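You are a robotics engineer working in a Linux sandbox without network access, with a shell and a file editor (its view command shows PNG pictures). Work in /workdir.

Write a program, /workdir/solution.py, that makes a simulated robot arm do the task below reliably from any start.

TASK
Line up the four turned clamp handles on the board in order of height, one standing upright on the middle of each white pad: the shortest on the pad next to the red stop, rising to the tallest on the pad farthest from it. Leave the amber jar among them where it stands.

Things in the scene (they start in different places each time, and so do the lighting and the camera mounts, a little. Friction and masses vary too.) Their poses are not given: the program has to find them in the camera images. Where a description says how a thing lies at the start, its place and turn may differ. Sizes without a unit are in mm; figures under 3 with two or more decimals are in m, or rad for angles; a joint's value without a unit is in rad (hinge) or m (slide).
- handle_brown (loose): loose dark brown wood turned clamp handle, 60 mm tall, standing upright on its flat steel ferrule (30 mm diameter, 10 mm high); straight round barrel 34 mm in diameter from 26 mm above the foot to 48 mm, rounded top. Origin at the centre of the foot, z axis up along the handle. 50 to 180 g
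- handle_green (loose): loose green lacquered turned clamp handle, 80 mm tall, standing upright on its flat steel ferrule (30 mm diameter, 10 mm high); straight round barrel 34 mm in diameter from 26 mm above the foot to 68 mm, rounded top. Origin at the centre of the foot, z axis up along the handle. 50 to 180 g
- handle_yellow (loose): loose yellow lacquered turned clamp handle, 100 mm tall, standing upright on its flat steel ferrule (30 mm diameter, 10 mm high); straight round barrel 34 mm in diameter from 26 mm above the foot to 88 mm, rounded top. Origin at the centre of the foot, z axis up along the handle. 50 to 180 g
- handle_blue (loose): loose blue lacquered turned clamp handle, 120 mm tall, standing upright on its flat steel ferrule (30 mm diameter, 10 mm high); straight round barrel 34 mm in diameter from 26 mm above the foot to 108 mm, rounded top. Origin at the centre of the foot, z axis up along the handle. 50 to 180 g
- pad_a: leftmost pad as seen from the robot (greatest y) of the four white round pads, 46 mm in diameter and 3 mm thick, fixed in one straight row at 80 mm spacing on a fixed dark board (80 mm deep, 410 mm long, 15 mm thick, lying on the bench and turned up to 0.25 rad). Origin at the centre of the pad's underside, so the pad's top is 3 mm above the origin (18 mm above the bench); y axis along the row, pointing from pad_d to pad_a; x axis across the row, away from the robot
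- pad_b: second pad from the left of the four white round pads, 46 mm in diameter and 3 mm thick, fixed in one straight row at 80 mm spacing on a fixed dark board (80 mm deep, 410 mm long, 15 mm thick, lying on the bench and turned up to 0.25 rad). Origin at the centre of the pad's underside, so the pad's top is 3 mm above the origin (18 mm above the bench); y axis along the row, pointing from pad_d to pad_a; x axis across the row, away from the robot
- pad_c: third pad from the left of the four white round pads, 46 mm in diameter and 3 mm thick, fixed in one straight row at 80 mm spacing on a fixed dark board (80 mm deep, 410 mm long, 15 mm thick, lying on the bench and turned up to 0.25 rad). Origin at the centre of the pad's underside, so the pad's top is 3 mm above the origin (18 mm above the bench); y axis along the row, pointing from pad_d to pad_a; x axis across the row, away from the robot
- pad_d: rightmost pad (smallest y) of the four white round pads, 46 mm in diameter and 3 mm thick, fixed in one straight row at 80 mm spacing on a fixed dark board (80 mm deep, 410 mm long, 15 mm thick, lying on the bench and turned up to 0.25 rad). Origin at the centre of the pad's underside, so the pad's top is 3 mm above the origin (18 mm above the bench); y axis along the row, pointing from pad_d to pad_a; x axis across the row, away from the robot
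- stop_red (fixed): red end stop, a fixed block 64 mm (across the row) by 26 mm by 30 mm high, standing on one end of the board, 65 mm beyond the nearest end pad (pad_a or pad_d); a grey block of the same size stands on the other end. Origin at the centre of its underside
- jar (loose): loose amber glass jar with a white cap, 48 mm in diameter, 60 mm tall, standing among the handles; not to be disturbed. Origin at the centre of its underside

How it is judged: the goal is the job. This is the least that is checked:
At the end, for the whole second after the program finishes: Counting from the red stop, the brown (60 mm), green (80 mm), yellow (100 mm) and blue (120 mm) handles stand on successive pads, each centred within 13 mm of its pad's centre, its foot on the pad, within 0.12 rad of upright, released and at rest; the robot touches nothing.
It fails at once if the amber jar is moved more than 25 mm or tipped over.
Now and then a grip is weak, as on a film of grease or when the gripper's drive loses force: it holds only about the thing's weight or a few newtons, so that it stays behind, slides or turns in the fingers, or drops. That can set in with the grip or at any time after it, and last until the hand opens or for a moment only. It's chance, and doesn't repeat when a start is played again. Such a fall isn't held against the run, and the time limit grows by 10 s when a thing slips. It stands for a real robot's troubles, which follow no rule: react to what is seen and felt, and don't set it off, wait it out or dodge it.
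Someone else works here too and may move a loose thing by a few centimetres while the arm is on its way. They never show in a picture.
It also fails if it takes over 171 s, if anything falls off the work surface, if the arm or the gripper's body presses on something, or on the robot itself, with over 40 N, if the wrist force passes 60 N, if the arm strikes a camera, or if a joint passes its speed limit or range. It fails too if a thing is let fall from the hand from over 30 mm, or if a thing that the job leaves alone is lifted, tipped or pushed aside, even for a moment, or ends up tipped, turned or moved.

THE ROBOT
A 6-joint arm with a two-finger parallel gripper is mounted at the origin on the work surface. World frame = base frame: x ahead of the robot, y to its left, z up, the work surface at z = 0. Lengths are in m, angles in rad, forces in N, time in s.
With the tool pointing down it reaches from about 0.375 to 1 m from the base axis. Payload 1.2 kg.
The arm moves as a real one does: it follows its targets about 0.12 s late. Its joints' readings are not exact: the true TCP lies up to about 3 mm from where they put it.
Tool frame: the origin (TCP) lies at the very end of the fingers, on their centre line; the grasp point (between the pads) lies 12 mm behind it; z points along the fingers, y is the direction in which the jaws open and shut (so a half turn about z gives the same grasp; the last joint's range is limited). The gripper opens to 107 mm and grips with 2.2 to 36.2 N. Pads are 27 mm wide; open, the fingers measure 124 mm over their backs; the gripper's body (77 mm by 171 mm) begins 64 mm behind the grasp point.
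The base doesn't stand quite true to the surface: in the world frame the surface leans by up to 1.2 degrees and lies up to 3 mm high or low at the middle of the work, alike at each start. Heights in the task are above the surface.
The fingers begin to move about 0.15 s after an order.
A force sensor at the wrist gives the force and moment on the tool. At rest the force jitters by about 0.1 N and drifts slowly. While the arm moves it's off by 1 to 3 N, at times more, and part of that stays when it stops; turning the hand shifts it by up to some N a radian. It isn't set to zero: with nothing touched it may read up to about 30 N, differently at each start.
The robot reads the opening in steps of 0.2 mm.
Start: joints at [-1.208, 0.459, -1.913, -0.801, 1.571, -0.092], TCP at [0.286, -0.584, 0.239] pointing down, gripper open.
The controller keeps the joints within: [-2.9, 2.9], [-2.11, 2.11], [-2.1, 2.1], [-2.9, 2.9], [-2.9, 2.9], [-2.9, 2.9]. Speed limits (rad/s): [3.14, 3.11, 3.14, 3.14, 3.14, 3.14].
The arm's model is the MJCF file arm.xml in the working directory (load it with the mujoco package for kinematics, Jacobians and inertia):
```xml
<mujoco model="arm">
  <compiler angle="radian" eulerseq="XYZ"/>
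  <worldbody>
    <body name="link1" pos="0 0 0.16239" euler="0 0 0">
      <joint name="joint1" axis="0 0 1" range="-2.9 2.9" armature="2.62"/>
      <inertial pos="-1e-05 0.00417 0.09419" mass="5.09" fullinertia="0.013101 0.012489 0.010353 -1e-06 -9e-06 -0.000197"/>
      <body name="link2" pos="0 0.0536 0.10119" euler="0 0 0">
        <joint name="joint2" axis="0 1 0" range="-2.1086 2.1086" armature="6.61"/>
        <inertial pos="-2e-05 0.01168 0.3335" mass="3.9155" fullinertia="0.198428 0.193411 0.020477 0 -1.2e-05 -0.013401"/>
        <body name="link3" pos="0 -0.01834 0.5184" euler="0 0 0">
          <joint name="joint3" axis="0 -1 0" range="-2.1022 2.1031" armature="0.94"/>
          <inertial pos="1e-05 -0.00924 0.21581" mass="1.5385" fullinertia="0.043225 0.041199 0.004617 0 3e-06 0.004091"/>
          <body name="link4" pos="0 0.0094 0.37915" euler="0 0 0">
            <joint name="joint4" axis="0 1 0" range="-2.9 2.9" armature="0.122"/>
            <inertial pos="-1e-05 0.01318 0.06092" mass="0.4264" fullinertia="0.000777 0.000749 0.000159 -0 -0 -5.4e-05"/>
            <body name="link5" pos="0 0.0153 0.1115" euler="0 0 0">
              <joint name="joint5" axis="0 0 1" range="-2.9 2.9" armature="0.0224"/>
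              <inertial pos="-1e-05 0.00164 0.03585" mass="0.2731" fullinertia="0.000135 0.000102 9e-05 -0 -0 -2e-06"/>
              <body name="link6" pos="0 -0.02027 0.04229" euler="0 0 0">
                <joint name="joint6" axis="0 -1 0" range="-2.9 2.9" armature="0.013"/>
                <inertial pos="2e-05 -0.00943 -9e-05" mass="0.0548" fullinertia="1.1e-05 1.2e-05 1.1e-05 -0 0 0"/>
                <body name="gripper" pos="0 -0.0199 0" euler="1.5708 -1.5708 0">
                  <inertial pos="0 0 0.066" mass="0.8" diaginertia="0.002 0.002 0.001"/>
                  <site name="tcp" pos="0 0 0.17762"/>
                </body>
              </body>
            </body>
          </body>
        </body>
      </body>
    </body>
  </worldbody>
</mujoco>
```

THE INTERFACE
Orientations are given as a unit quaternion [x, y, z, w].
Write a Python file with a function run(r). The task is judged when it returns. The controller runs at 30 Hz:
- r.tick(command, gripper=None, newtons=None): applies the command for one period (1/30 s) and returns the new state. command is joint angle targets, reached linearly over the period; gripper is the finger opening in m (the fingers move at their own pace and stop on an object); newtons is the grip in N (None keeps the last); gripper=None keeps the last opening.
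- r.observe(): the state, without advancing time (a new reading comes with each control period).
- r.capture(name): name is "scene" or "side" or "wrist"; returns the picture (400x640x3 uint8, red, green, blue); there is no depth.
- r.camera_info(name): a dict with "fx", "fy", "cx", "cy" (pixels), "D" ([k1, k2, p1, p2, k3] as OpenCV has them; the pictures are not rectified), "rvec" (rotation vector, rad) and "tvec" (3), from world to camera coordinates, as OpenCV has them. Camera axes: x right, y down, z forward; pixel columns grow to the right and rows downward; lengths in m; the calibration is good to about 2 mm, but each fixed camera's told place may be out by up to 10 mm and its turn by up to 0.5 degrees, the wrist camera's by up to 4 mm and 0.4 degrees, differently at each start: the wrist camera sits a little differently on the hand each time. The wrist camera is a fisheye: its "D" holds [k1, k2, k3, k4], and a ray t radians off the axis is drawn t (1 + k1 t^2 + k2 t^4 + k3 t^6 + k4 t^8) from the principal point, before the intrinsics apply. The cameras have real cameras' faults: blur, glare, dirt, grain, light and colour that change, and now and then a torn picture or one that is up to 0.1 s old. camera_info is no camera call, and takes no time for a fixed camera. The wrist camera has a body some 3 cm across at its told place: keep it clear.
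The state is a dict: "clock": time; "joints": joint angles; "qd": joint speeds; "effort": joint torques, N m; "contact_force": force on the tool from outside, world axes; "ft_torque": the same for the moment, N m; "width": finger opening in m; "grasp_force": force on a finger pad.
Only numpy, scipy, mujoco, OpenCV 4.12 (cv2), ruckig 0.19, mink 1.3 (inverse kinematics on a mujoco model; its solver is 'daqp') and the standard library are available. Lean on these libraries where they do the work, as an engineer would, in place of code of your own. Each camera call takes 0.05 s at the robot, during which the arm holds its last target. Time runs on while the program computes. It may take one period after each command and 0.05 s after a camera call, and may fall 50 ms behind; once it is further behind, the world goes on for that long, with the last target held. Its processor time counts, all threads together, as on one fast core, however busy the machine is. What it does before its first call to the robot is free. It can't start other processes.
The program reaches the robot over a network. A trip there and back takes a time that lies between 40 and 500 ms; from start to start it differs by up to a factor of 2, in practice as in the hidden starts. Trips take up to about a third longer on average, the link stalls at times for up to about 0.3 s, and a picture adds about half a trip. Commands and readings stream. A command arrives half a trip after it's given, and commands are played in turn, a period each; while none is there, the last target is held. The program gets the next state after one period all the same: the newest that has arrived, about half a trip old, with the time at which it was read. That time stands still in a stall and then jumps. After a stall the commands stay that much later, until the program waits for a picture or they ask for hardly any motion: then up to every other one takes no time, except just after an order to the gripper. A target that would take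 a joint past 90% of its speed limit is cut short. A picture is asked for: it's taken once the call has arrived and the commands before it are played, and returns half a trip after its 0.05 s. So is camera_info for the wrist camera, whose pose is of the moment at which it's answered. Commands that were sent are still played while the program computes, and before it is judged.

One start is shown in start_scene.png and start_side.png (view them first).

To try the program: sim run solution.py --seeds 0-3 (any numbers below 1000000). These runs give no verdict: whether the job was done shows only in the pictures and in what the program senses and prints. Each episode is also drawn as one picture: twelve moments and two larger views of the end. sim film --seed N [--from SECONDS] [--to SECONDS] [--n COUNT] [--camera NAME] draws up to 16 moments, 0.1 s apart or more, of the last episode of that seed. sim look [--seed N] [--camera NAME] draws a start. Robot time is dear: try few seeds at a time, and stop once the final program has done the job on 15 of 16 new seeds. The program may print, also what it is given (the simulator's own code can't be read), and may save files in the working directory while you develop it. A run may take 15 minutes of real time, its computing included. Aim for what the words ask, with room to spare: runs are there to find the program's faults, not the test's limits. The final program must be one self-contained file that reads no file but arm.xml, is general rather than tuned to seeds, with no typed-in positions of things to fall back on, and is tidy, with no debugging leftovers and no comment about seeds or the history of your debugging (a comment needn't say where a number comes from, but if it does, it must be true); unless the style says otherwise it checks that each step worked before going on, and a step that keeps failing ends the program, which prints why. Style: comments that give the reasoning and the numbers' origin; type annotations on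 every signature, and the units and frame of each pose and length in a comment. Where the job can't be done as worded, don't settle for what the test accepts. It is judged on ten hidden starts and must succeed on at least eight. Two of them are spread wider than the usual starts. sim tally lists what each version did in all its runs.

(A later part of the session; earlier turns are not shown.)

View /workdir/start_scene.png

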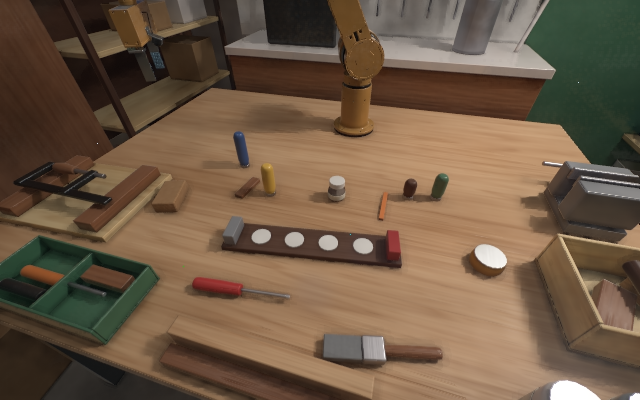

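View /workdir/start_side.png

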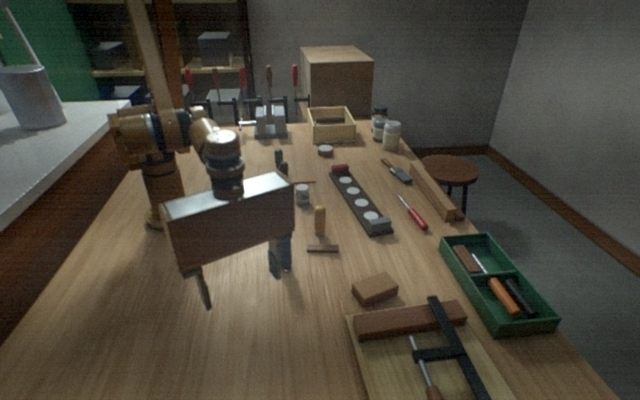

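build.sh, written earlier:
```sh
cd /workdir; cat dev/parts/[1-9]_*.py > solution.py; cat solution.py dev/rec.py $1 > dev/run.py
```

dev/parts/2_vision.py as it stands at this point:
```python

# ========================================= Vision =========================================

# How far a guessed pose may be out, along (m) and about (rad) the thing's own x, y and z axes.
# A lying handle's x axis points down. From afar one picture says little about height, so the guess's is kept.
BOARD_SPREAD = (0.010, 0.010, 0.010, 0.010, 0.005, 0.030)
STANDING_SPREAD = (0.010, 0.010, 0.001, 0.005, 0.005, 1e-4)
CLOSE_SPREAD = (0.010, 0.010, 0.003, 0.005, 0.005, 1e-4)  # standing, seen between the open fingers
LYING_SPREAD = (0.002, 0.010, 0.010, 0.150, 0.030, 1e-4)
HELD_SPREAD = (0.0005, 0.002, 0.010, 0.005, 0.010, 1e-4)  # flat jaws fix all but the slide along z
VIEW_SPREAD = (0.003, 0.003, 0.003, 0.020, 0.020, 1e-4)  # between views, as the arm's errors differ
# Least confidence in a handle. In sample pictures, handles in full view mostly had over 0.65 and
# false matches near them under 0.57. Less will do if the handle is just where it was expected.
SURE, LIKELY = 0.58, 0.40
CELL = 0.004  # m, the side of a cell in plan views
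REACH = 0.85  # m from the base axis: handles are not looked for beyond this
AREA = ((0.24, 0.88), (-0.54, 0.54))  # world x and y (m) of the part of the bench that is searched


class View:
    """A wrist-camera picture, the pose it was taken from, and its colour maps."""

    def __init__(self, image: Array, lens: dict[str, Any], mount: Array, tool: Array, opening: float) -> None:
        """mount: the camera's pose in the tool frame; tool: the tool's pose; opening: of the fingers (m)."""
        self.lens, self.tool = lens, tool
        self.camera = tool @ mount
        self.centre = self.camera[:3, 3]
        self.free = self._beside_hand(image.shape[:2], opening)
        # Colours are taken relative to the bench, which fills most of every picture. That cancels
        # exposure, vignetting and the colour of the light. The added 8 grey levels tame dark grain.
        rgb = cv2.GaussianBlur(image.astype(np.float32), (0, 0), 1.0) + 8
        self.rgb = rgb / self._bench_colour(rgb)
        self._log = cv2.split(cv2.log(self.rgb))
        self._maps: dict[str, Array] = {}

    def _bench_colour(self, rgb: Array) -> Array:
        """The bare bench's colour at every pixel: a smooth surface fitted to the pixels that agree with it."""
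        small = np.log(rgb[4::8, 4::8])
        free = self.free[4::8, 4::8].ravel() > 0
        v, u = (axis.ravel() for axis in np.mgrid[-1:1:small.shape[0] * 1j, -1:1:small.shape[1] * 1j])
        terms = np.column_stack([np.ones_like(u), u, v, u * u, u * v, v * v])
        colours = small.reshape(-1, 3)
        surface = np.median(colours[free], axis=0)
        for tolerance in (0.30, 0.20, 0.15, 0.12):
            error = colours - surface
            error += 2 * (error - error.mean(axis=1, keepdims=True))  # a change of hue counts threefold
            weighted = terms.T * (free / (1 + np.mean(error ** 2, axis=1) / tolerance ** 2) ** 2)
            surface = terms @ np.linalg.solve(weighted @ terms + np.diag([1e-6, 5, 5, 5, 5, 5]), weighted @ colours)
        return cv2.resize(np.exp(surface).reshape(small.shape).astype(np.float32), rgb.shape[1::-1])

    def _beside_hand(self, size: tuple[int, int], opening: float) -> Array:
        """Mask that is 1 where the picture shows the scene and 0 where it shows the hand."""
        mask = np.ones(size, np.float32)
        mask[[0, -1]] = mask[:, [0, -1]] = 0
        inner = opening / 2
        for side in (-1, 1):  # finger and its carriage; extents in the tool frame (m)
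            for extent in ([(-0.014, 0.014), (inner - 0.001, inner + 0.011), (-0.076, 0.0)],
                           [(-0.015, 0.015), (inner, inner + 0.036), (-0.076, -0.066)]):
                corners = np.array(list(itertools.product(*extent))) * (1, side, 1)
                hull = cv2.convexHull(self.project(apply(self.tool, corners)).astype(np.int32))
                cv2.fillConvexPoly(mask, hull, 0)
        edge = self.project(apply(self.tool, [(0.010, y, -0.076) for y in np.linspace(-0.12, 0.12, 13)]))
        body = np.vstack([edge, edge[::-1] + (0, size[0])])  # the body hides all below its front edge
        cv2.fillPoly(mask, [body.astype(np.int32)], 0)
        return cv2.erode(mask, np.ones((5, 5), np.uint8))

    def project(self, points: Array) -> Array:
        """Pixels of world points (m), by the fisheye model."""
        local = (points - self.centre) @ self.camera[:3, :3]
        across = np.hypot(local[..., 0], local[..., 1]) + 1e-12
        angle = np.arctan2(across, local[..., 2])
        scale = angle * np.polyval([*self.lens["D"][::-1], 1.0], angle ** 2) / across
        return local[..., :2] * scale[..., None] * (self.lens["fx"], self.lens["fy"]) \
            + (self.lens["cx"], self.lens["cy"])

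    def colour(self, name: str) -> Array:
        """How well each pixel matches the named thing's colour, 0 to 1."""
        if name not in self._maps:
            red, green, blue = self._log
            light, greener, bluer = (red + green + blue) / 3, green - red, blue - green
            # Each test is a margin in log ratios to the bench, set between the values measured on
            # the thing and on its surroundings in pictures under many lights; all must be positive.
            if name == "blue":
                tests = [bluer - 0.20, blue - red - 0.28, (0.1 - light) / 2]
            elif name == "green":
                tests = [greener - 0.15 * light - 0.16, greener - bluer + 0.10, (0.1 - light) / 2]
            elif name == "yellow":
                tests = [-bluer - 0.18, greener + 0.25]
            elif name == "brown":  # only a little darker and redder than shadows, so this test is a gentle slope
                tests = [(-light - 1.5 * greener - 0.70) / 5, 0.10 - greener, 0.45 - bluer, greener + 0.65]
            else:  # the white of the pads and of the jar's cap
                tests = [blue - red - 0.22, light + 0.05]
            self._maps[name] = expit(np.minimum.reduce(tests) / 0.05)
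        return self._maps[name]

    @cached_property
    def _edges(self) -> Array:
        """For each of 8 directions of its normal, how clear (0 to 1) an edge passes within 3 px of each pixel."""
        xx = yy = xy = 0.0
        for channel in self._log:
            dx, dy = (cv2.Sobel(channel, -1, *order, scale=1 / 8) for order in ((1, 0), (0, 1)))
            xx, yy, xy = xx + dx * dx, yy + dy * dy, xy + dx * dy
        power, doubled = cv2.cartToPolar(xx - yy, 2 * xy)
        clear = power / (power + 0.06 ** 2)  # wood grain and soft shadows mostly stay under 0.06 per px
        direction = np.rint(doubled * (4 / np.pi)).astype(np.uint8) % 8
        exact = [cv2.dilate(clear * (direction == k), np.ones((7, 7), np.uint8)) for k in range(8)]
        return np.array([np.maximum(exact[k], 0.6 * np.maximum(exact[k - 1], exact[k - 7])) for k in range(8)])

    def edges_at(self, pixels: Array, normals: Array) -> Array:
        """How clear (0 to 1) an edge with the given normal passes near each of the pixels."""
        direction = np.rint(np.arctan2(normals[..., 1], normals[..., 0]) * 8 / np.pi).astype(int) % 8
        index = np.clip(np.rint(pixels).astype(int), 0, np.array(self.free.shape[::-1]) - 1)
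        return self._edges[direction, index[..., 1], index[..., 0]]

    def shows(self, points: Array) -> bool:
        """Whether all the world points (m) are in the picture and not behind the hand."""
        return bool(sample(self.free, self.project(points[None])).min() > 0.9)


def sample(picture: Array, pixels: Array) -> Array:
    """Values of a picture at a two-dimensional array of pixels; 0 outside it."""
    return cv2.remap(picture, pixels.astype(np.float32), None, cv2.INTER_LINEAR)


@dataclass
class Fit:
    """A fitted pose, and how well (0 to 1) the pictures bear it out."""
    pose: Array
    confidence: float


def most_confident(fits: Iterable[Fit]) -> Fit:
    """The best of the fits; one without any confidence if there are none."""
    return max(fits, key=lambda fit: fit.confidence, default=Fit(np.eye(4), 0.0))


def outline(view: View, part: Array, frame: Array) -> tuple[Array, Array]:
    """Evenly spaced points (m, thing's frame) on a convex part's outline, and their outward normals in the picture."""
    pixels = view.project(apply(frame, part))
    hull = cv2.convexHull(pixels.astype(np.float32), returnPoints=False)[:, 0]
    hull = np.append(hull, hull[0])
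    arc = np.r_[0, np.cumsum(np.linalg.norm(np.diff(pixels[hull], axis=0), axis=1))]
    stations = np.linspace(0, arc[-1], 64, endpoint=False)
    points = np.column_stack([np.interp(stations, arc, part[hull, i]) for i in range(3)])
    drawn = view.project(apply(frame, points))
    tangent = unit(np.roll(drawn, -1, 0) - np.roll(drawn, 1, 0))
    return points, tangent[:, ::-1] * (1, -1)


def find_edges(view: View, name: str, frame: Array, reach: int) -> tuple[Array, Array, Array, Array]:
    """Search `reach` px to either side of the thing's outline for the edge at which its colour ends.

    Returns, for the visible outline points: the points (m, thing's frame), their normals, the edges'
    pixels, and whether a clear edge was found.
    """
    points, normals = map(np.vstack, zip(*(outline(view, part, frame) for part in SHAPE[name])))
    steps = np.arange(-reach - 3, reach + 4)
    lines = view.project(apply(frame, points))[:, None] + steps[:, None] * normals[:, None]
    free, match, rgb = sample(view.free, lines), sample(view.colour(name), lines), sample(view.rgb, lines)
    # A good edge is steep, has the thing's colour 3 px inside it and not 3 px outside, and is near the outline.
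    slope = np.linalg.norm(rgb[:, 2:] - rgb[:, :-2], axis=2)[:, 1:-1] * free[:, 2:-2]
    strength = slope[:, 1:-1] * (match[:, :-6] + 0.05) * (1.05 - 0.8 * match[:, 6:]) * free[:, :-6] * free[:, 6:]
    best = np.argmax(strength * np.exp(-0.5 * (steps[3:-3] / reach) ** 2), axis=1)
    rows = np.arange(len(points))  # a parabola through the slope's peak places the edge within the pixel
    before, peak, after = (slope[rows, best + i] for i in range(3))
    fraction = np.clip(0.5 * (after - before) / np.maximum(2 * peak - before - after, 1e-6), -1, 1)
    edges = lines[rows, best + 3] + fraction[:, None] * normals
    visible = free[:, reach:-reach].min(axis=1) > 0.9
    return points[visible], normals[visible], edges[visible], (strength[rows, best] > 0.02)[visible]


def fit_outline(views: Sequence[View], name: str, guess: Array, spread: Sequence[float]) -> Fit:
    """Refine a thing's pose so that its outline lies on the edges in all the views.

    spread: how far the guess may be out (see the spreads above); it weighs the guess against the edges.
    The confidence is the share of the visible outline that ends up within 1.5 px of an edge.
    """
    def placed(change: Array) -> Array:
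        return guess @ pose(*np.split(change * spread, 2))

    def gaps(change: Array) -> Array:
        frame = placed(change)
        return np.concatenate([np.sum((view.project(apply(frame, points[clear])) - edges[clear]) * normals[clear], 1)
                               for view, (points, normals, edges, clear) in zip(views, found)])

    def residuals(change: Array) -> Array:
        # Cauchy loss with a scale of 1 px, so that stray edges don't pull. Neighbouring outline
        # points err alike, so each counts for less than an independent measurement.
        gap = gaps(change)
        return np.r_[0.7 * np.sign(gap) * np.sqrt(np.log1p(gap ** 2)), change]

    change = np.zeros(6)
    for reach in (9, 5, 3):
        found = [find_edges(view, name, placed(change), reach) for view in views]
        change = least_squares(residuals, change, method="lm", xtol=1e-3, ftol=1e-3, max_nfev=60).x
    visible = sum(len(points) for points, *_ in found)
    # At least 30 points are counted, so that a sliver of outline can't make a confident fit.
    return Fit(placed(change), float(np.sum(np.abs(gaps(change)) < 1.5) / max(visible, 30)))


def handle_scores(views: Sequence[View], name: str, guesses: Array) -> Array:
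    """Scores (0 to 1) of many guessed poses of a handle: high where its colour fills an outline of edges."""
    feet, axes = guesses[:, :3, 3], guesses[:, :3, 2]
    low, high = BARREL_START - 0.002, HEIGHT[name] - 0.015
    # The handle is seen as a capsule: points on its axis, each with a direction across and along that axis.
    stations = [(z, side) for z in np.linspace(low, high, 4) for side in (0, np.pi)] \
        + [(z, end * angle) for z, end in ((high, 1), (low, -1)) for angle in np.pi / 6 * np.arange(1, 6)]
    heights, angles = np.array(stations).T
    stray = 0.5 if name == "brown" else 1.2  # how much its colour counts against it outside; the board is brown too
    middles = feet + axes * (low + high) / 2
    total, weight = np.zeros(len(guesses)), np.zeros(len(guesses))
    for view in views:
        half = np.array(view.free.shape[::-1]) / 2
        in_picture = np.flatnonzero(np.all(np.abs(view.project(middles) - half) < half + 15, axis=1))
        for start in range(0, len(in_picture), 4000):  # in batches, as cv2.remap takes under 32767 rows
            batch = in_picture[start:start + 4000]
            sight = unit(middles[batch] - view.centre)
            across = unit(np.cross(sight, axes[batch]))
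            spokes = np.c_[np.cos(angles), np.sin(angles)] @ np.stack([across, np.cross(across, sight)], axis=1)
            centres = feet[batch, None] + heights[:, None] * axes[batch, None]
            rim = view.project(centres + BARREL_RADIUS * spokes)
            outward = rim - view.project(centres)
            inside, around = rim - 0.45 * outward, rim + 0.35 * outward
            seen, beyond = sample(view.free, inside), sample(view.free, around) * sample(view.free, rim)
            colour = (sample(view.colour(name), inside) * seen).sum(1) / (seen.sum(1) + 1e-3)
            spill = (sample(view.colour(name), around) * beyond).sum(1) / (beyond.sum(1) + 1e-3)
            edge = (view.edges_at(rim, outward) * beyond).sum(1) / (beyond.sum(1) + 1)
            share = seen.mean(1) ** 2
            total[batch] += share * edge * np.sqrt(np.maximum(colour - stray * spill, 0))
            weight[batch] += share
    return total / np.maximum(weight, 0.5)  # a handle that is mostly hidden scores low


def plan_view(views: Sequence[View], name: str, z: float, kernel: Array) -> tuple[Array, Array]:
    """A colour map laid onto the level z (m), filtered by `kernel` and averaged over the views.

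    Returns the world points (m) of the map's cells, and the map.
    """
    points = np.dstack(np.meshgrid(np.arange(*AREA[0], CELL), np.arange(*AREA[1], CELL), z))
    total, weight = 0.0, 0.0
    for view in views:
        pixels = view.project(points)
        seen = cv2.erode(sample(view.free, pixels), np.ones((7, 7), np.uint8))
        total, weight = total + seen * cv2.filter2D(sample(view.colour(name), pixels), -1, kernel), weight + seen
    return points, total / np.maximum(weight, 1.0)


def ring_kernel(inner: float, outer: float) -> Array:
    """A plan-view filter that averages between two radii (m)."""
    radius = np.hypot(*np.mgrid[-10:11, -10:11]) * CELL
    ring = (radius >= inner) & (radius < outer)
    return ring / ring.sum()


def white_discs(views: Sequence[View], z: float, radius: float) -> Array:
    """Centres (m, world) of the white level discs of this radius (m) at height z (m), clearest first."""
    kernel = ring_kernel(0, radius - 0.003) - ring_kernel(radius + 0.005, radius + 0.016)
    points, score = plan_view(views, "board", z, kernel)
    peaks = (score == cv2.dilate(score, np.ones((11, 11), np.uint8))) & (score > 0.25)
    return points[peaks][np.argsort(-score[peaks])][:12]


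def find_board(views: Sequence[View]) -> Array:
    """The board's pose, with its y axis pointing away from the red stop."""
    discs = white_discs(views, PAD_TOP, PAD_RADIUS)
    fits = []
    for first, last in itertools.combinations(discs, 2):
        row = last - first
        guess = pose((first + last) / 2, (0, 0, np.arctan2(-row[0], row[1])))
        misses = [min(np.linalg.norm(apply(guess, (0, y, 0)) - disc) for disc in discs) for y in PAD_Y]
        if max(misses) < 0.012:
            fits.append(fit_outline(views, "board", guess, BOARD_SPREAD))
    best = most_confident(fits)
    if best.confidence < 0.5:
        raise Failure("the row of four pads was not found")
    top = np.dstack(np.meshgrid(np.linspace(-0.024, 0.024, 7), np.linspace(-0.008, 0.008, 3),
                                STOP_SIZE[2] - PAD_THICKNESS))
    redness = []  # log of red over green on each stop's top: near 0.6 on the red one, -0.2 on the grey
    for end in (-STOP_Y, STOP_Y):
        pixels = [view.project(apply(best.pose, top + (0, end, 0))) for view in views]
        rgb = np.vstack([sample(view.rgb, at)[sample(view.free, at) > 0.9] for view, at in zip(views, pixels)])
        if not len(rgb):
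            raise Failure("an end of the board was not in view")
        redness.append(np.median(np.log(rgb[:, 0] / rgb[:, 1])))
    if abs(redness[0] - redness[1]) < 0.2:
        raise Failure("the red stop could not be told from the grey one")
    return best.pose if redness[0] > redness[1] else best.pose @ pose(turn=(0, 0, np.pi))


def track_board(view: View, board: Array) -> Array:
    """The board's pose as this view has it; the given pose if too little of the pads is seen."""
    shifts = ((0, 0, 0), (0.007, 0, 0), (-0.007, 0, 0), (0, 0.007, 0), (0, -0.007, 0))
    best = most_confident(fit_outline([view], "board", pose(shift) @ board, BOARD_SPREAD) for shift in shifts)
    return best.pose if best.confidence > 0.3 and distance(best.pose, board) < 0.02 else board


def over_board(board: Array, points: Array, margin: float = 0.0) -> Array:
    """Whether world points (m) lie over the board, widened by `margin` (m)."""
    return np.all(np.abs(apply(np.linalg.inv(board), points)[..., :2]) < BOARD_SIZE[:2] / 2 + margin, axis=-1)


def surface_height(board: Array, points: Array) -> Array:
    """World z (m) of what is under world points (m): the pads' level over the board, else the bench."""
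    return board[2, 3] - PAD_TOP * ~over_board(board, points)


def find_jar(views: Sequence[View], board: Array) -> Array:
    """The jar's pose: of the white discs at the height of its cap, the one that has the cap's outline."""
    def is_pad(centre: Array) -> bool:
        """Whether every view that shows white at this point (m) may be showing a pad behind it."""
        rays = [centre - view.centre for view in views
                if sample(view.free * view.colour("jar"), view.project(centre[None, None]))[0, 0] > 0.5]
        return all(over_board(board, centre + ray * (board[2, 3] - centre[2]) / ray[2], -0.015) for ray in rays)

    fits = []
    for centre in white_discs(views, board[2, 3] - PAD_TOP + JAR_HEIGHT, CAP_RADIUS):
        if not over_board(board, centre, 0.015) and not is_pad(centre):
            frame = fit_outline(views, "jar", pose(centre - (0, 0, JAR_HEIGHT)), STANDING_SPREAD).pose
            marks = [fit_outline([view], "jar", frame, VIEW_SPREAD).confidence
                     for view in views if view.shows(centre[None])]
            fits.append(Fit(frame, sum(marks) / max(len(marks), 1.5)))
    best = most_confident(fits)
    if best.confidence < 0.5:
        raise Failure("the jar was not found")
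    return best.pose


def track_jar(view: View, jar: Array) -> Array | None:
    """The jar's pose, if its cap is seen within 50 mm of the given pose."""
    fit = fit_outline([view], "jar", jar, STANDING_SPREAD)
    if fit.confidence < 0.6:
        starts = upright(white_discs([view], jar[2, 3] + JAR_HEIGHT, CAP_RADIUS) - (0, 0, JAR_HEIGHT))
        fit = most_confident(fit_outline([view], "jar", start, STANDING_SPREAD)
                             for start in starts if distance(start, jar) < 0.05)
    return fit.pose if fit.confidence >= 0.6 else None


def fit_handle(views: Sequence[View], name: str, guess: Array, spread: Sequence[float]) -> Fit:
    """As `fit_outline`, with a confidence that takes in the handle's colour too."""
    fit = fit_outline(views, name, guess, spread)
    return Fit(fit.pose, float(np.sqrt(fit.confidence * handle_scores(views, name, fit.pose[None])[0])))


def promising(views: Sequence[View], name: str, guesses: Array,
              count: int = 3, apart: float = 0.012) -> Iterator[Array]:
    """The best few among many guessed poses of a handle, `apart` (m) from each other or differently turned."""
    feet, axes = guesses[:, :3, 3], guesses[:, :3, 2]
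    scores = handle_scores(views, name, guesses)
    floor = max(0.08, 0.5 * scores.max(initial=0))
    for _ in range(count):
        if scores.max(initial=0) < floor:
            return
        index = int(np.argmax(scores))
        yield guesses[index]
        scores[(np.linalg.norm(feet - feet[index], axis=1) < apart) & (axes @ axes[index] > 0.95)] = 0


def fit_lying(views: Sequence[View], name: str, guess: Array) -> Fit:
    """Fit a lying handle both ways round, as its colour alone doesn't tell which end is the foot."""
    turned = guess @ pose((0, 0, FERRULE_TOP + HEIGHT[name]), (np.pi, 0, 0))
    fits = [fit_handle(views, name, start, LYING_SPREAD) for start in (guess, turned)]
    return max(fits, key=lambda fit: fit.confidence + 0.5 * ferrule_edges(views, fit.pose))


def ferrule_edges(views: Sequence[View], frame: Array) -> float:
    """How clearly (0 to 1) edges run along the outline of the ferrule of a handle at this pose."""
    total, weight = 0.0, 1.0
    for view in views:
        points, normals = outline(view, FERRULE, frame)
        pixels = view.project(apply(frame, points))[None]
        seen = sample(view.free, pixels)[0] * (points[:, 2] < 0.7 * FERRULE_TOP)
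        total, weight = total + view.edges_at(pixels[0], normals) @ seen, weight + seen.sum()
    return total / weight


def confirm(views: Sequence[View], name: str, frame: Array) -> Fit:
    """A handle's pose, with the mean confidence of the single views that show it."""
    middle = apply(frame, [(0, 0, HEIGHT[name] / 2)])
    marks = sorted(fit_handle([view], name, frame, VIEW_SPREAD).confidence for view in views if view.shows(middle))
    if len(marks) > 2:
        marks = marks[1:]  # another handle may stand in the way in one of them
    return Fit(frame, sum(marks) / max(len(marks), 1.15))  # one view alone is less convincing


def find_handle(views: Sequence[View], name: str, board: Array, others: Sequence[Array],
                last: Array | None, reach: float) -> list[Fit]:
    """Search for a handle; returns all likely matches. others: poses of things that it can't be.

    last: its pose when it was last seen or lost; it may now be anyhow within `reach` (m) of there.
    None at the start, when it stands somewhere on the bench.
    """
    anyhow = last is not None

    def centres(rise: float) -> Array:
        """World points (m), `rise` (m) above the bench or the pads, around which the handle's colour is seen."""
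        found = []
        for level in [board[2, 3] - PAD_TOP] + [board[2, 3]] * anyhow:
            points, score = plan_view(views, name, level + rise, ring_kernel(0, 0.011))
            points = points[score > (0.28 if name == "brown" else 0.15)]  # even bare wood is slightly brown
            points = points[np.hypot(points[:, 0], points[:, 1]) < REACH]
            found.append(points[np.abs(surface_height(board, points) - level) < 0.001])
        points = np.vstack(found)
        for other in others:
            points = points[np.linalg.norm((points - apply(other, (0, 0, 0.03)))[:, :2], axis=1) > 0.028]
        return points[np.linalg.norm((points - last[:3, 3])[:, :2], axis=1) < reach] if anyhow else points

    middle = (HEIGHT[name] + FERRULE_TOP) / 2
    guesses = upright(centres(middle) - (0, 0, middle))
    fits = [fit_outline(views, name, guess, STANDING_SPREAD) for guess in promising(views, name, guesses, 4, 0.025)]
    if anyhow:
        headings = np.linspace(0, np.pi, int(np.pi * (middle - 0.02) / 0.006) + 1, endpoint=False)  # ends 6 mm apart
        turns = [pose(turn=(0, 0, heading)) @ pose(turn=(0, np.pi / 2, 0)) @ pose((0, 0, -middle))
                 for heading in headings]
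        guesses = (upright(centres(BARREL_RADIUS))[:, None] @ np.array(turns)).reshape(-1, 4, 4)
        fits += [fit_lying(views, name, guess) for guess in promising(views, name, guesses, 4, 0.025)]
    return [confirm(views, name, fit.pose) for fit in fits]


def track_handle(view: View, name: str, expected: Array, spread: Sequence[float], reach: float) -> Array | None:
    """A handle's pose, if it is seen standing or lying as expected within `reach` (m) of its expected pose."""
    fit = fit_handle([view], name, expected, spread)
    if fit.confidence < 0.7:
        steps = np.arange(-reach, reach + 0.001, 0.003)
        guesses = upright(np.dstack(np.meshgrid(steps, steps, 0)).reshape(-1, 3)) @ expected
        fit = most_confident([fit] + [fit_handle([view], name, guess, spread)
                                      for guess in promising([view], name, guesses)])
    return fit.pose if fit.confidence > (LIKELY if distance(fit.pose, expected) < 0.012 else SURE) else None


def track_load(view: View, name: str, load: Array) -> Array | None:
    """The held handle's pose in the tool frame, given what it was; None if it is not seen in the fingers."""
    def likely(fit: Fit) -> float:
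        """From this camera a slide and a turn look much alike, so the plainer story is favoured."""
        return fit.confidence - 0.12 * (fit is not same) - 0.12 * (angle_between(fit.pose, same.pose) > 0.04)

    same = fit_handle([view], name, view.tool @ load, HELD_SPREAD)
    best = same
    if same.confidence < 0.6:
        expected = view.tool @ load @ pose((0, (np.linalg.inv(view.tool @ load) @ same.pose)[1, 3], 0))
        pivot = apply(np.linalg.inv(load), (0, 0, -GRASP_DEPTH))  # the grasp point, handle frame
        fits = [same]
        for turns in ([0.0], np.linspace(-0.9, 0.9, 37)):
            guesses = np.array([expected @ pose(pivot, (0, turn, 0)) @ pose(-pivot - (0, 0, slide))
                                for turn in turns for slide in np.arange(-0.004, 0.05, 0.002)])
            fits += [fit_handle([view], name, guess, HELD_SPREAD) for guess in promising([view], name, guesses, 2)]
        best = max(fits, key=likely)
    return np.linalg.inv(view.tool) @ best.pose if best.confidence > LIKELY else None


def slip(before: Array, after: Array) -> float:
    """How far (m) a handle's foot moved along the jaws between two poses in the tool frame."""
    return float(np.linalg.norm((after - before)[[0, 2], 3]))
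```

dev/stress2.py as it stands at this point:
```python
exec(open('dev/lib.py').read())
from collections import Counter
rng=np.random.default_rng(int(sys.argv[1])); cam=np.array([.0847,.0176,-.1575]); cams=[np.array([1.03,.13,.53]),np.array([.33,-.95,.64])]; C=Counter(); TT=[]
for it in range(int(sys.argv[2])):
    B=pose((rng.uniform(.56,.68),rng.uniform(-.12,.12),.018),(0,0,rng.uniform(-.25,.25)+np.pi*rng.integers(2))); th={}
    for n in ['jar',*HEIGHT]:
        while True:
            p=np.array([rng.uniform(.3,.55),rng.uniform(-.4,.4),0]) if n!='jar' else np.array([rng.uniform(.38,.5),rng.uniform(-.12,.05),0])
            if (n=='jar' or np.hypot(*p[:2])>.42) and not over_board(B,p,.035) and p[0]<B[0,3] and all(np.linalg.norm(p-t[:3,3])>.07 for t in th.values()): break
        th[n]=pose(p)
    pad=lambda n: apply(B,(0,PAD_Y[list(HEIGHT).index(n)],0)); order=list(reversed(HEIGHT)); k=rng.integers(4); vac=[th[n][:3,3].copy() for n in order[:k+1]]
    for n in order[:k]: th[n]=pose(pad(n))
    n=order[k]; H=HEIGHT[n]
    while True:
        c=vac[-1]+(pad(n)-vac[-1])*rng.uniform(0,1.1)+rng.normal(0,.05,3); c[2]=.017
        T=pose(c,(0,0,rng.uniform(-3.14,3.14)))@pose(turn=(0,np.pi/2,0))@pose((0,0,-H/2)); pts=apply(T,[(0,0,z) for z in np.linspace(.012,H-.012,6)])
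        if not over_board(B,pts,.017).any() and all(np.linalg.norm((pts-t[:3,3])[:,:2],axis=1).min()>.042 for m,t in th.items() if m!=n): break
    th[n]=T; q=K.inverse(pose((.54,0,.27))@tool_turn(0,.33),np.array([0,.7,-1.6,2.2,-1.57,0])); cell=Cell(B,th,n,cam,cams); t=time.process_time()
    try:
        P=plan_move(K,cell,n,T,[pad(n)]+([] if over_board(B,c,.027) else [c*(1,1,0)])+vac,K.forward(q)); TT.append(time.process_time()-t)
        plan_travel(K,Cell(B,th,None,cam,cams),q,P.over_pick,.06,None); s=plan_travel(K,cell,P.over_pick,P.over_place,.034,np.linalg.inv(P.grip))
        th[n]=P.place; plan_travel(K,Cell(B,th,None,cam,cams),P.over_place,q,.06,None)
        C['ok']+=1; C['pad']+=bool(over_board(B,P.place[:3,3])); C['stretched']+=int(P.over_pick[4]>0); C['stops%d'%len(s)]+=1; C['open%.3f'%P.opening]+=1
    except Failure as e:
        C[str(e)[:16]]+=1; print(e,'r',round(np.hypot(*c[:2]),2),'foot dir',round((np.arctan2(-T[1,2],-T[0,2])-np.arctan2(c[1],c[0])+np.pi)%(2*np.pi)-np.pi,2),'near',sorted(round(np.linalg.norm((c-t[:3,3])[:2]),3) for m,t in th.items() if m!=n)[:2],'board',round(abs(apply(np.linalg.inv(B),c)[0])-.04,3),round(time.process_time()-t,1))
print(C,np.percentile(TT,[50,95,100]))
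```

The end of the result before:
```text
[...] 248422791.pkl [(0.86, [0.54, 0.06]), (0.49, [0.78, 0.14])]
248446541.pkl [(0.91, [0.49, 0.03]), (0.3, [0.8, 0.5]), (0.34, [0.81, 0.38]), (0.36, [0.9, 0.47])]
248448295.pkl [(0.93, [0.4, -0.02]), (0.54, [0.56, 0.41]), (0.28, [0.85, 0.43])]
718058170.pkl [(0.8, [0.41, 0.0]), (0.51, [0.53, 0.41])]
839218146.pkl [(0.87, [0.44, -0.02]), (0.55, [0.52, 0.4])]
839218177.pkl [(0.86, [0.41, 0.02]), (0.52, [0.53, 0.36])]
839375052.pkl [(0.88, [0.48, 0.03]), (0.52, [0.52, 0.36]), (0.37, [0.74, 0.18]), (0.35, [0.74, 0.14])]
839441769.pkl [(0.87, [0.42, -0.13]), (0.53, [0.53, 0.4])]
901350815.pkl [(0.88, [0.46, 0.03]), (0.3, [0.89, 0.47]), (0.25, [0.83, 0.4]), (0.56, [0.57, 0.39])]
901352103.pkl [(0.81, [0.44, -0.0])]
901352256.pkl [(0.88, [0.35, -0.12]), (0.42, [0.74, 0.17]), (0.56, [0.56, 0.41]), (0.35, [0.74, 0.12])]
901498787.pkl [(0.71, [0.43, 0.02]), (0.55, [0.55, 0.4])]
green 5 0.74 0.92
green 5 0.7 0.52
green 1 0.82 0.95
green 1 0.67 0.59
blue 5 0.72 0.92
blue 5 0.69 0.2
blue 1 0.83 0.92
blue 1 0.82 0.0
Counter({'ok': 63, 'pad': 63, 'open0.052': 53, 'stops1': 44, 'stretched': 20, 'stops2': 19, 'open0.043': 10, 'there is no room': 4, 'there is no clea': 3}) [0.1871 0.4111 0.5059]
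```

```bash
cd /workdir; sed -i 's/    if best.confidence < 0.5:\n        raise Failure("the jar/X/' dev/parts/2_vision.py; python - <<'E'
s=open('dev/parts/2_vision.py').read()
s=s.replace('''    if best.confidence < 0.5:
        raise Failure("the jar''','''    if best.confidence < 0.62:  # in sample pictures the jar had over 0.7, and a shiny tin's lid up to 0.61
        raise Failure("the jar''')
open('dev/parts/2_vision.py','w').write(s)
s=open('dev/stress2.py').read()
s=s.replace("        C[str(e)[:16]]+=1;","""        if 'clear way' in str(e):
            import traceback; print(traceback.format_exc().splitlines()[2:4],P.over_pick,P.over_place)
            for j in (P.over_pick,P.over_place):
                R=np.array([j[0],.45,-1.7,2.35,-1.57,0] if j[4]<0 else [j[0],.45,-1.8,-.7,1.57,0])
                print([(round(K.forward(x)[2,3],2),round(cell.clearance(K.forward(x),.034,np.linalg.inv(P.grip),x),3)) for x in np.linspace(j,R,7)])
        C[str(e)[:16]]+=1;""")
open('dev/stress2b.py','w').write(s)
E
sh dev/build.sh; python dev/stress2b.py 2 70 | sed 's/np.float64//g' | grep -v "no room"
```

```text
['    plan_travel(K,Cell(B,th,None,cam,cams),q,P.over_pick,.06,None); s=plan_travel(K,cell,P.over_pick,P.over_place,.034,np.linalg.inv(P.grip))', '                                                                      ~~~~~~~~~~~^^^^^^^^^^^^^^^^^^^^^^^^^^^^^^^^^^^^^^^^^^^^^^^^^^^^^^^^^^^^'] [ 0.5     0.5889 -1.969   1.9314 -0.922  -2.4187] [ 0.1501  1.0394 -1.2631  2.5978 -0.6337  1.8025]
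[((0.17), 0.058), ((0.18), 0.06), ((0.2), 0.049), ((0.21), 0.054), ((0.23), 0.05), ((0.25), 0.06), ((0.28), 0.06)]
[((0.17), 0.002), ((0.19), 0.01), ((0.2), 0.03), ((0.22), 0.052), ((0.24), 0.06), ((0.26), 0.06), ((0.28), 0.06)]
there is no clear way for the arm r 0.39 foot dir -0.71 near [(0.172), (0.184)] board 0.12 0.5
['    plan_travel(K,Cell(B,th,None,cam,cams),q,P.over_pick,.06,None); s=plan_travel(K,cell,P.over_pick,P.over_place,.034,np.linalg.inv(P.grip))', '                                                                      ~~~~~~~~~~~^^^^^^^^^^^^^^^^^^^^^^^^^^^^^^^^^^^^^^^^^^^^^^^^^^^^^^^^^^^^'] [ 0.9414  0.8624 -1.5126  2.4968 -0.9682 -1.2945] [ 0.3095  1.0562 -1.209   2.6145 -0.631   1.777 ]
[((0.17), 0.023), ((0.19), 0.029), ((0.2), 0.032), ((0.22), 0.037), ((0.24), 0.049), ((0.26), 0.06), ((0.28), 0.06)]
[((0.17), 0.001), ((0.19), 0.009), ((0.2), 0.031), ((0.22), 0.052), ((0.24), 0.06), ((0.26), 0.06), ((0.28), 0.06)]
there is no clear way for the arm r 0.48 foot dir -1.66 near [(0.299), (0.433)] board 0.195 0.2
['    plan_travel(K,Cell(B,th,None,cam,cams),q,P.over_pick,.06,None); s=plan_travel(K,cell,P.over_pick,P.over_place,.034,np.linalg.inv(P.grip))', '                                                                      ~~~~~~~~~~~^^^^^^^^^^^^^^^^^^^^^^^^^^^^^^^^^^^^^^^^^^^^^^^^^^^^^^^^^^^^'] [ 0.5762  0.9445 -1.1568  2.4447 -0.9537 -1.5992] [ 0.2476  1.0508 -1.2317  2.6139 -0.6331  1.7977]
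[((0.17), 0.022), ((0.19), 0.03), ((0.21), 0.035), ((0.23), 0.037), ((0.25), 0.046), ((0.26), 0.06), ((0.28), 0.06)]
[((0.17), 0.001), ((0.19), 0.009), ((0.2), 0.03), ((0.22), 0.051), ((0.24), 0.06), ((0.26), 0.06), ((0.28), 0.06)]
there is no clear way for the arm r 0.63 foot dir -1.44 near [(0.341), (0.357)] board -0.03 0.4
```

```bash
cd /workdir && cat dev/parts/1_head.py dev/parts/3_arm.py
```

```bash
cd /workdir && cat dev/parts/4_job.py
```

```bash
cd /workdir && cat dev/parts/2_vision.py; cat dev/build.sh dev/drop.py dev/rec.py
```

```text
"""Stand the four clamp handles on the board's pads, shortest next to the red stop.

Method
  1. Fold the wrist back under the forearm. With the wrist as it starts, the elbow's limit keeps a
     downward tool outside a radius of about 0.62 m, and the handles stand nearer than that.
  2. Survey the bench with the wrist camera. Things are found by colour and then located by
     fitting their known outlines to the edges in the pictures.
  3. Move the handles, tallest first, looking again before and after every step. A handle that was
     moved, stayed behind, slid or fell is found again and dealt with as it now stands or lies.
  4. Finish when a last look shows every handle upright on the middle of its pad.

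Units and frames
  Lengths in m, angles in rad, forces in N, times in s, picture positions in pixels (px).
  A pose is a 4x4 matrix, in the world (base) frame unless its comment says otherwise.
  Tool frame: origin at the finger tips, z along the fingers, y across the jaws; camera on the +x side.
  Handle and jar frames: origin at the centre of the foot, z along the axis.
  Board frame: origin midway along the row, level with the pads' tops; y along the row, z up.
"""
from __future__ import annotations

import itertools
from collections import Counter, deque
from dataclasses import dataclass
from functools import cached_property
from typing import Any, Callable, Iterable, Iterator, Sequence

import cv2
import mink
import mujoco
import numpy as np
import ruckig
from scipy.interpolate import CubicSpline
from scipy.optimize import least_squares
from scipy.spatial.transform import Rotation, Slerp
from scipy.special import expit

Array = np.ndarray
cv2.setNumThreads(1)  # processor time is charged for all threads together

# ---- Dimensions from the task description (m) ----
HEIGHT = {"brown": 0.060, "green": 0.080, "yellow": 0.100, "blue": 0.120}  # in order from the red stop
BARREL_RADIUS, FERRULE_RADIUS = 0.017, 0.015
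FERRULE_TOP, BARREL_START, CROWN = 0.010, 0.026, 0.012  # CROWN: height of the rounded top
PAD_RADIUS, PAD_TOP, PAD_THICKNESS = 0.023, 0.018, 0.003  # PAD_TOP: above the bench
PAD_Y = np.array([-0.12, -0.04, 0.04, 0.12])  # board frame
BOARD_SIZE = np.array([0.080, 0.410, 0.015])
STOP_SIZE, STOP_Y = np.array([0.064, 0.026, 0.030]), 0.185  # STOP_Y: board frame
JAR_RADIUS, JAR_HEIGHT = 0.024, 0.060
GRASP_DEPTH = 0.012  # grasp point behind the finger tips
FULL_OPENING, PAD_WIDTH = 0.107, 0.027  # of the fingers
PERIOD = 1 / 30  # s

# ---- Dimensions estimated from camera pictures (m) ----
CAP_RADIUS, CAP_HEIGHT = 0.0215, 0.014  # the jar's white cap
NECK_RADIUS = 0.014  # of a handle's wood where it leaves the ferrule
CROWN_FLAT = 0.011  # radius of the flat on a handle's top


class Failure(Exception):
    """A step did not work; the message says why."""


# ======================================== Geometry ========================================

def pose(position: Sequence[float] = (0, 0, 0), turn: Sequence[float] = (0, 0, 0)) -> Array:
    """Pose from a position (m) and a rotation vector (rad)."""
    matrix = np.eye(4)
    matrix[:3, :3] = cv2.Rodrigues(np.asarray(turn, float))[0]
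    matrix[:3, 3] = position
    return matrix


def apply(frame: Array, points: Array | Sequence[float]) -> Array:
    """Points (m) given in `frame`, expressed in the frame that `frame` itself is given in."""
    return np.asarray(points) @ frame[:3, :3].T + frame[:3, 3]


def unit(vectors: Array) -> Array:
    """The vectors (last axis) scaled to length 1."""
    return vectors / (np.linalg.norm(vectors, axis=-1, keepdims=True) + 1e-12)


def at_height(frame: Array, z: float) -> Array:
    """The pose moved straight up or down to world height z (m)."""
    return pose((0, 0, z - frame[2, 3])) @ frame


def upright(positions: Array) -> Array:
    """Unturned poses at these positions (m)."""
    poses = np.tile(np.eye(4), (len(positions), 1, 1))
    poses[:, :3, 3] = positions
    return poses


def distance(first: Array, second: Array) -> float:
    """Distance (m) between the origins of two poses."""
    return float(np.linalg.norm(first[:3, 3] - second[:3, 3]))


def angle_between(first: Array, second: Array) -> float:
    """Angle (rad) of the turn from one pose to another."""
    return float(np.arccos(np.clip((np.sum(first[:3, :3] * second[:3, :3]) - 1) / 2, -1, 1)))


def lean(frame: Array) -> float:
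    """Angle (rad) between the frame's z axis and the vertical."""
    return float(np.arccos(np.clip(frame[2, 2], -1, 1)))


def rings(profile: Sequence[tuple[float, float]]) -> Array:
    """Surface points (m) of a turned shape, from its (radius, height) profile (m)."""
    angle = np.linspace(0, 2 * np.pi, 48, endpoint=False)
    return np.vstack([np.c_[r * np.cos(angle), r * np.sin(angle), np.full_like(angle, z)] for r, z in profile])


def handle_shape(height: float) -> Array:
    """Surface points (m, handle frame) of the wooden part of a handle."""
    return rings([(NECK_RADIUS, FERRULE_TOP), (BARREL_RADIUS, BARREL_START), (BARREL_RADIUS, height - CROWN),
                  (CROWN_FLAT + 0.0026, height - 0.0035), (CROWN_FLAT, height)])


# Each shape is a list of convex parts, as surface points (m) in the thing's own frame.
SHAPE = {name: [handle_shape(height)] for name, height in HEIGHT.items()}
SHAPE["jar"] = [rings([(CAP_RADIUS, JAR_HEIGHT), (CAP_RADIUS, JAR_HEIGHT - CAP_HEIGHT)])]
FERRULE = rings([(FERRULE_RADIUS, 0.0), (FERRULE_RADIUS, FERRULE_TOP)])
SHAPE["board"] = [rings([(PAD_RADIUS, 0.0)]) + (0, y, 0) for y in PAD_Y]


# ================================ Kinematics and clearance ================================

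FOLDED, STRETCHED = -1, 1  # the two wrist configurations, by the sign of joint 5
# Joint limits (rad), just inside the controller's. Joint 4 stops short so that the folded wrist stays
# off the forearm; it was tried up to 2.76. Plans keep SPARE from the limits, for later corrections.
JOINT_LIMIT = np.array([2.88, 2.09, 2.09, 2.74, 2.88, 2.88])
SPARE = np.array([0.05, 0.05, 0.045, 0.12, 0.05, 0.08])
FAR = 0.06  # clearances (m) beyond this are all as good


def tool_turn(heading: float, tilt: float) -> Array:
    """Tool orientation that points down, leaned by `tilt` towards `heading` (rad), camera on the under side."""
    return pose(turn=(0, 0, heading)) @ pose(turn=(0, np.pi - tilt, 0))


class Kinematics:
    """Forward and inverse kinematics of the arm in arm.xml."""

    def __init__(self) -> None:
        model = mujoco.MjModel.from_xml_path("arm.xml")
        self._arm = mink.Configuration(model)
        self._task = mink.FrameTask("tcp", "site", position_cost=1.0, orientation_cost=0.3, lm_damping=0.1)
        self._flange = self.forward(np.zeros(6))[:3, :3]

    def forward(self, joints: Array) -> Array:
        """The tool's pose at these joint angles (rad)."""
        self._arm.update(np.asarray(joints, float))
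        return self._arm.get_transform_frame_to_world("tcp", "site").as_matrix()

    def seed(self, tool: Array, wrist: int) -> Array:
        """Rough joint angles (rad) for a tool pose: elbow up, facing the tool, with the given wrist configuration."""
        base, shoulder, elbow = np.arctan2(tool[1, 3], tool[0, 3]), 0.7, -1.6
        # Joints 2 to 4 together turn about y, joint 5 about z and joint 6 about -y: Euler angles.
        turn = Rotation.from_euler("z", -base) * Rotation.from_matrix(tool[:3, :3] @ self._flange.T)
        pitch, roll, spin = turn.as_euler("YZY")
        if wrist == FOLDED:
            pitch, roll, spin = pitch + np.pi, -roll, spin + np.pi
        bend, spin = (np.array([pitch - shoulder + elbow, -spin]) + (2.6, np.pi)) % (2 * np.pi) - (2.6, np.pi)
        return np.array([base, shoulder, elbow, bend, roll, spin])

    def inverse(self, tool: Array, near: Array) -> Array | None:
        """Joint angles (rad) near `near` that give the tool pose; None if there are none within the limits."""
        self._arm.update(np.asarray(near, float))
        self._task.set_target(mink.SE3.from_matrix(tool))
        for _ in range(25):
            if np.abs(self._task.compute_error(self._arm)).max() < 3e-5:
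                joints = self._arm.q
                return joints if np.all(np.abs(joints) <= JOINT_LIMIT) and joints[4] * near[4] > 0 else None
            self._arm.integrate_inplace(mink.solve_ik(self._arm, [self._task], 1.0, "daqp", 1e-8, limits=[]), 1.0)
        return None

    def along(self, tools: Sequence[Array], near: Array, spare: Array | float = 0.0) -> Array | None:
        """Joint angles (rad) for a series of close tool poses; None if one comes within `spare` (rad) of a limit."""
        path = []
        for tool in tools:
            near = self.inverse(tool, near)
            if near is None or np.any(np.abs(near) > JOINT_LIMIT - spare):
                return None
            path.append(near)
        return np.array(path)


def between(start: Array, end: Array, via: Array | None = None) -> Array:
    """Poses at most 25 mm or 0.15 rad apart from start to end: straight, or on a parabola through `via` (m)."""
    first, last = start[:3, 3], end[:3, 3]
    control = (first + last) / 2 if via is None else 2 * via - (first + last) / 2
    turns = Rotation.from_matrix([start[:3, :3], end[:3, :3]])
    length = np.linalg.norm(control - first) + np.linalg.norm(last - control)
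    share = np.linspace(0, 1, 3 + int(max(length / 0.025, angle_between(start, end) / 0.15)))
    poses = upright(np.outer((1 - share) ** 2, first) + np.outer(2 * share * (1 - share), control)
                    + np.outer(share ** 2, last))
    poses[:, :3, :3] = Slerp([0, 1], turns)(share).as_matrix()
    return poses


class Cell:
    """A MuJoCo model of the arm, the hand and the things seen on the bench, for measuring clearances."""

    BODY, FINGER, LOAD, WRIST = 1, 2, 4, 8  # collision groups of the moving parts

    def __init__(self, board: Array, things: dict[str, Array], moved: str | None,
                 wrist_camera: Array, cameras: Sequence[Array]) -> None:
        """board, things: poses; moved: the handle that is the load instead of an obstacle;
        wrist_camera: its place in the tool frame (m); cameras: the fixed ones' places (m)."""
        spec = mujoco.MjSpec.from_file("arm.xml")
        box, ball, rod, can = (getattr(mujoco.mjtGeom, "mjGEOM_" + kind)
                               for kind in ("BOX", "SPHERE", "CAPSULE", "CYLINDER"))

        def add(body: Any, kind: Any, frame: Array, size: Sequence[float],
                group: int = 0, meets: int = 0, margin: float = FAR) -> None:
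            quaternion = Rotation.from_matrix(frame[:3, :3]).as_quat(scalar_first=True)
            body.add_geom(type=kind, pos=frame[:3, 3], quat=quaternion, size=[*size, 0, 0][:3],
                          contype=group, conaffinity=meets, margin=margin if meets else 0)

        def add_handle(body: Any, name: str, frame: Array, group: int = 0, meets: int = 0) -> None:
            half = HEIGHT[name] / 2  # 2 mm longer at each end, as the real ends are blunter than a capsule's
            add(body, rod, frame @ pose((0, 0, half)), (BARREL_RADIUS, half + 0.002 - BARREL_RADIUS), group, meets)

        # The hand floats free of the arm, so that tool poses can be tried without inverse kinematics.
        # The bracket, the carriages and the links' thickness are estimated from pictures, generously.
        floating = [spec.worldbody.add_body(mass=1, inertia=(1, 1, 1), explicitinertial=True) for _ in range(4)]
        for body in floating:
            body.add_freejoint()
        hand, left, right, load = floating
        add(hand, box, pose((0, 0, -0.127)), (0.0385, 0.0855, 0.051), self.BODY)
        add(hand, box, pose((-0.055, 0, -0.105)), (0.025, 0.020, 0.025), self.BODY)
        add(hand, ball, pose(wrist_camera), (0.024,), self.BODY)
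        for finger, side in ((left, 1), (right, -1)):
            add(finger, box, pose((0, side * 0.005, -0.038)), (0.0135, 0.005, 0.038), self.FINGER)
            add(finger, box, pose((0, side * 0.018, -0.071)), (0.015, 0.018, 0.005), self.FINGER)
        if moved is not None:
            add_handle(load, moved, np.eye(4), self.LOAD)
        held = self.BODY | self.FINGER | self.LOAD
        add(spec.body("link1"), rod, pose((0, 0, 0)), (0.085, 0.12), meets=held)
        add(spec.body("link2"), rod, pose((0, 0.02, 0.26)), (0.055, 0.26), meets=held)
        add(spec.body("link3"), rod, pose((0, -0.01, 0.16)), (0.035, 0.16), meets=held)
        add(spec.body("link4"), ball, pose((0, 0.005, 0)), (0.055,), self.WRIST)
        add(spec.body("link4"), rod, pose((0, 0.015, 0.085)), (0.038, 0.07), self.WRIST)

        world, everything = spec.worldbody, held | self.WRIST
        # Tools and offcuts that are not modelled lie about, so the bench counts as higher for the body
        # and the wrist. The fingers are meant to go close to the bench and the board.
        for rise, meets, margin in ((0.010, self.BODY, FAR), (0.070, self.WRIST, FAR), (0.0, self.FINGER, 0.001)):
            add(world, box, pose((0.5, 0, board[2, 3] - PAD_TOP + rise - 0.05)), (1, 1, 0.05), 0, meets, margin)
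            add(world, box, board @ pose((0, 0, -PAD_THICKNESS - BOARD_SIZE[2] / 2)), BOARD_SIZE / 2, 0, meets, margin)
        for end in (-STOP_Y, STOP_Y):
            add(world, box, board @ pose((0, end, STOP_SIZE[2] / 2 - PAD_THICKNESS)), STOP_SIZE / 2, meets=everything)
        for place in cameras:
            add(world, ball, pose(place), (0.08,), meets=everything)
        for name, frame in things.items():
            if name == "jar":  # 5 mm larger all round: it must never be touched
                add(world, can, frame @ pose((0, 0, JAR_HEIGHT / 2)), (JAR_RADIUS + 0.005, JAR_HEIGHT / 2 + 0.005),
                    meets=everything)
            elif name != moved:
                add_handle(world, name, frame, meets=everything)
        self._model = spec.compile()
        self._data = mujoco.MjData(self._model)

    def clearance(self, tool: Array, opening: float, load: Array | None = None, joints: Array | None = None) -> float:
        """Least distance (m, at most FAR) from the hand at pose `tool` to anything else.

        load: the held handle's pose in the tool frame; joints (rad): given to check the arm too.
        """
        data = self._data
        data.qpos[:6] = 0 if joints is None else joints  # at zero the arm points straight up, out of the way
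        carried = pose((0, 0, 5)) if load is None else tool @ load
        floating = data.qpos[6:].reshape(4, 7)
        floating[:3, :3] = tool[:3, 3] + np.outer((0, opening / 2, -opening / 2), tool[:3, 1])
        floating[3, :3] = carried[:3, 3]
        for place, frame in zip(floating, (tool, tool, tool, carried)):
            mujoco.mju_mat2Quat(place[3:], frame[:3, :3].ravel())
        mujoco.mj_kinematics(self._model, data)
        mujoco.mj_collision(self._model, data)
        return float(data.contact.dist.min(initial=FAR))

    def descent_clearance(self, tool: Array, opening: float) -> float:
        """The clearance (m) of the empty hand on its way straight down to pose `tool`, but for the last 3 mm."""
        return min(self.clearance(pose((0, 0, rise)) @ tool, opening) for rise in (0.003, 0.03))


# ========================================= Motion =========================================

GRIP = 15.0  # N: eight times the heaviest handle's weight, yet it slides before the wrist force nears its limit
Watch = Callable[[dict[str, Any]], bool]  # given each new state during a move; True stops the move


class Robot:
    """Smooth, watched motion of the arm and the gripper, and pictures from the wrist."""

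    def __init__(self, link: Any, kinematics: Kinematics) -> None:
        self._link, self.kinematics = link, kinematics
        self.state = link.observe()
        self.target = np.array(self.state["joints"])  # rad, as last commanded
        self._lens = link.camera_info("wrist")
        self.mount = np.linalg.inv(self.tool()) @ self._camera_pose(self._lens)  # camera in the tool frame
        self.cameras = [self._camera_pose(link.camera_info(name))[:3, 3] for name in ("scene", "side")]  # m

    @staticmethod
    def _camera_pose(info: dict[str, Any]) -> Array:
        return np.linalg.inv(pose(info["tvec"], info["rvec"]))

    def tool(self) -> Array:
        """The tool's commanded pose."""
        return self.kinematics.forward(self.target)

    def tick(self, opening: float | None = None) -> None:
        """Send the current target, and the finger opening (m) if one is given."""
        self.state = self._link.tick(self.target, opening, GRIP)

    def settle(self) -> None:
        """Wait, for at most 1.5 s, until the arm reports that it has come to rest at its target."""
        for count in range(45):
            self.tick()
            error = np.abs(self.state["joints"] - self.target).max()
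            if np.abs(self.state["qd"]).max() < 0.015 and error < (0.002 if count < 15 else 0.02):
                return

    def follow(self, path: Array, speed: float, acceleration: float, watch: Watch | None = None) -> bool:
        """Move through the joint angles in `path` (rad), within the tool's speed (m/s) and acceleration (m/s^2).

        Returns False if `watch` stopped the move, which then brakes hard along the path.
        """
        path = np.vstack([self.target, path])
        places = np.array([self.kinematics.forward(joints)[:3, 3] for joints in path])
        # A joint's radian counts as 0.25 m, so a joint turns at 4 rad/s per m/s at the most.
        steps = np.maximum(np.linalg.norm(np.diff(places, axis=0), axis=1), 0.25 * np.abs(np.diff(path, axis=0)).max(1))
        keep = np.r_[True, steps > 5e-5]
        if keep.sum() < 2:
            return True
        arc = np.r_[0, np.cumsum(steps)][keep]
        curve = CubicSpline(arc, path[keep], bc_type="natural")
        timing, order, step = ruckig.Ruckig(1, PERIOD), ruckig.InputParameter(1), ruckig.OutputParameter(1)
        order.current_position, order.target_position = [0.0], [arc[-1]]
        order.max_velocity, order.max_acceleration, order.max_jerk = [speed], [acceleration], [8 * acceleration]
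        completed, working = True, True
        while working:
            working = timing.update(order, step) == ruckig.Result.Working
            step.pass_to_input(order)
            self.target = curve(np.clip(step.new_position[0], 0, arc[-1]))
            self.tick()
            if completed and watch is not None and watch(self.state):
                completed = False
                order.control_interface = ruckig.ControlInterface.Velocity
                order.max_acceleration, order.max_jerk = [2.0], [40.0]
        return completed

    def line(self, tool: Array, speed: float, acceleration: float = 0.6, watch: Watch | None = None) -> bool:
        """Move the tool straight to a pose; otherwise as `follow`."""
        path = self.kinematics.along(between(self.tool(), tool)[1:], self.target)
        if path is None:
            raise Failure("a straight move leaves the arm's reach")
        return self.follow(path, speed, acceleration, watch)

    def bump(self, force: float) -> Watch:
        """A watch for the wrist force changing by more than `force` (N) within 0.5 s; slower drift is ignored."""
        recent = deque([np.array(self.state["contact_force"])], maxlen=15)

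        def watch(state: dict[str, Any]) -> bool:
            recent.append(np.array(state["contact_force"]))
            return bool(np.linalg.norm(recent[-1] - recent[0]) > force)
        return watch

    def touch_down(self, depth: float) -> bool:
        """Lower the tool slowly, by `depth` (m) at the most, until it feels support; returns whether it did."""
        start = self.tool()
        self.settle()
        unloaded = self.state["contact_force"][2]
        # The arm yields 1 mm to about 4.5 N (measured), and it goes on for 0.3 s after a touch: 14 N at this speed.
        if self.line(pose((0, 0, -depth)) @ start, 0.010, watch=lambda state: state["contact_force"][2] > unloaded + 3):
            self.settle()
        if self.state["contact_force"][2] < unloaded + 2:
            return False
        self.line(at_height(start, self.kinematics.forward(self.state["joints"])[2, 3]), 0.05)  # ease off
        return True

    def fingers(self, opening: float) -> float:
        """Move the fingers to an opening (m) or until they stop on something; returns the opening reached (m)."""
        start, widths = self.state["width"], {}  # by time of reading, as a stalled link repeats its last one
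        self.tick(opening)
        for count in range(90):
            self.tick()
            width = widths[self.state["clock"]] = self.state["width"]
            started = abs(width - start) > 0.002 or count > 30
            stopped = len(widths) > 5 and np.ptp(list(widths.values())[-5:]) < 0.0005
            if abs(width - opening) < 0.002 or (started and stopped):
                break
        return self.state["width"]

    def look(self) -> View:
        """A wrist picture taken at rest."""
        self.settle()
        image = self._link.capture("wrist")
        self.state = self._link.observe()
        tool = self.kinematics.forward(self.state["joints"])
        return View(image, self._lens, self.mount, tool, self.state["width"])
```

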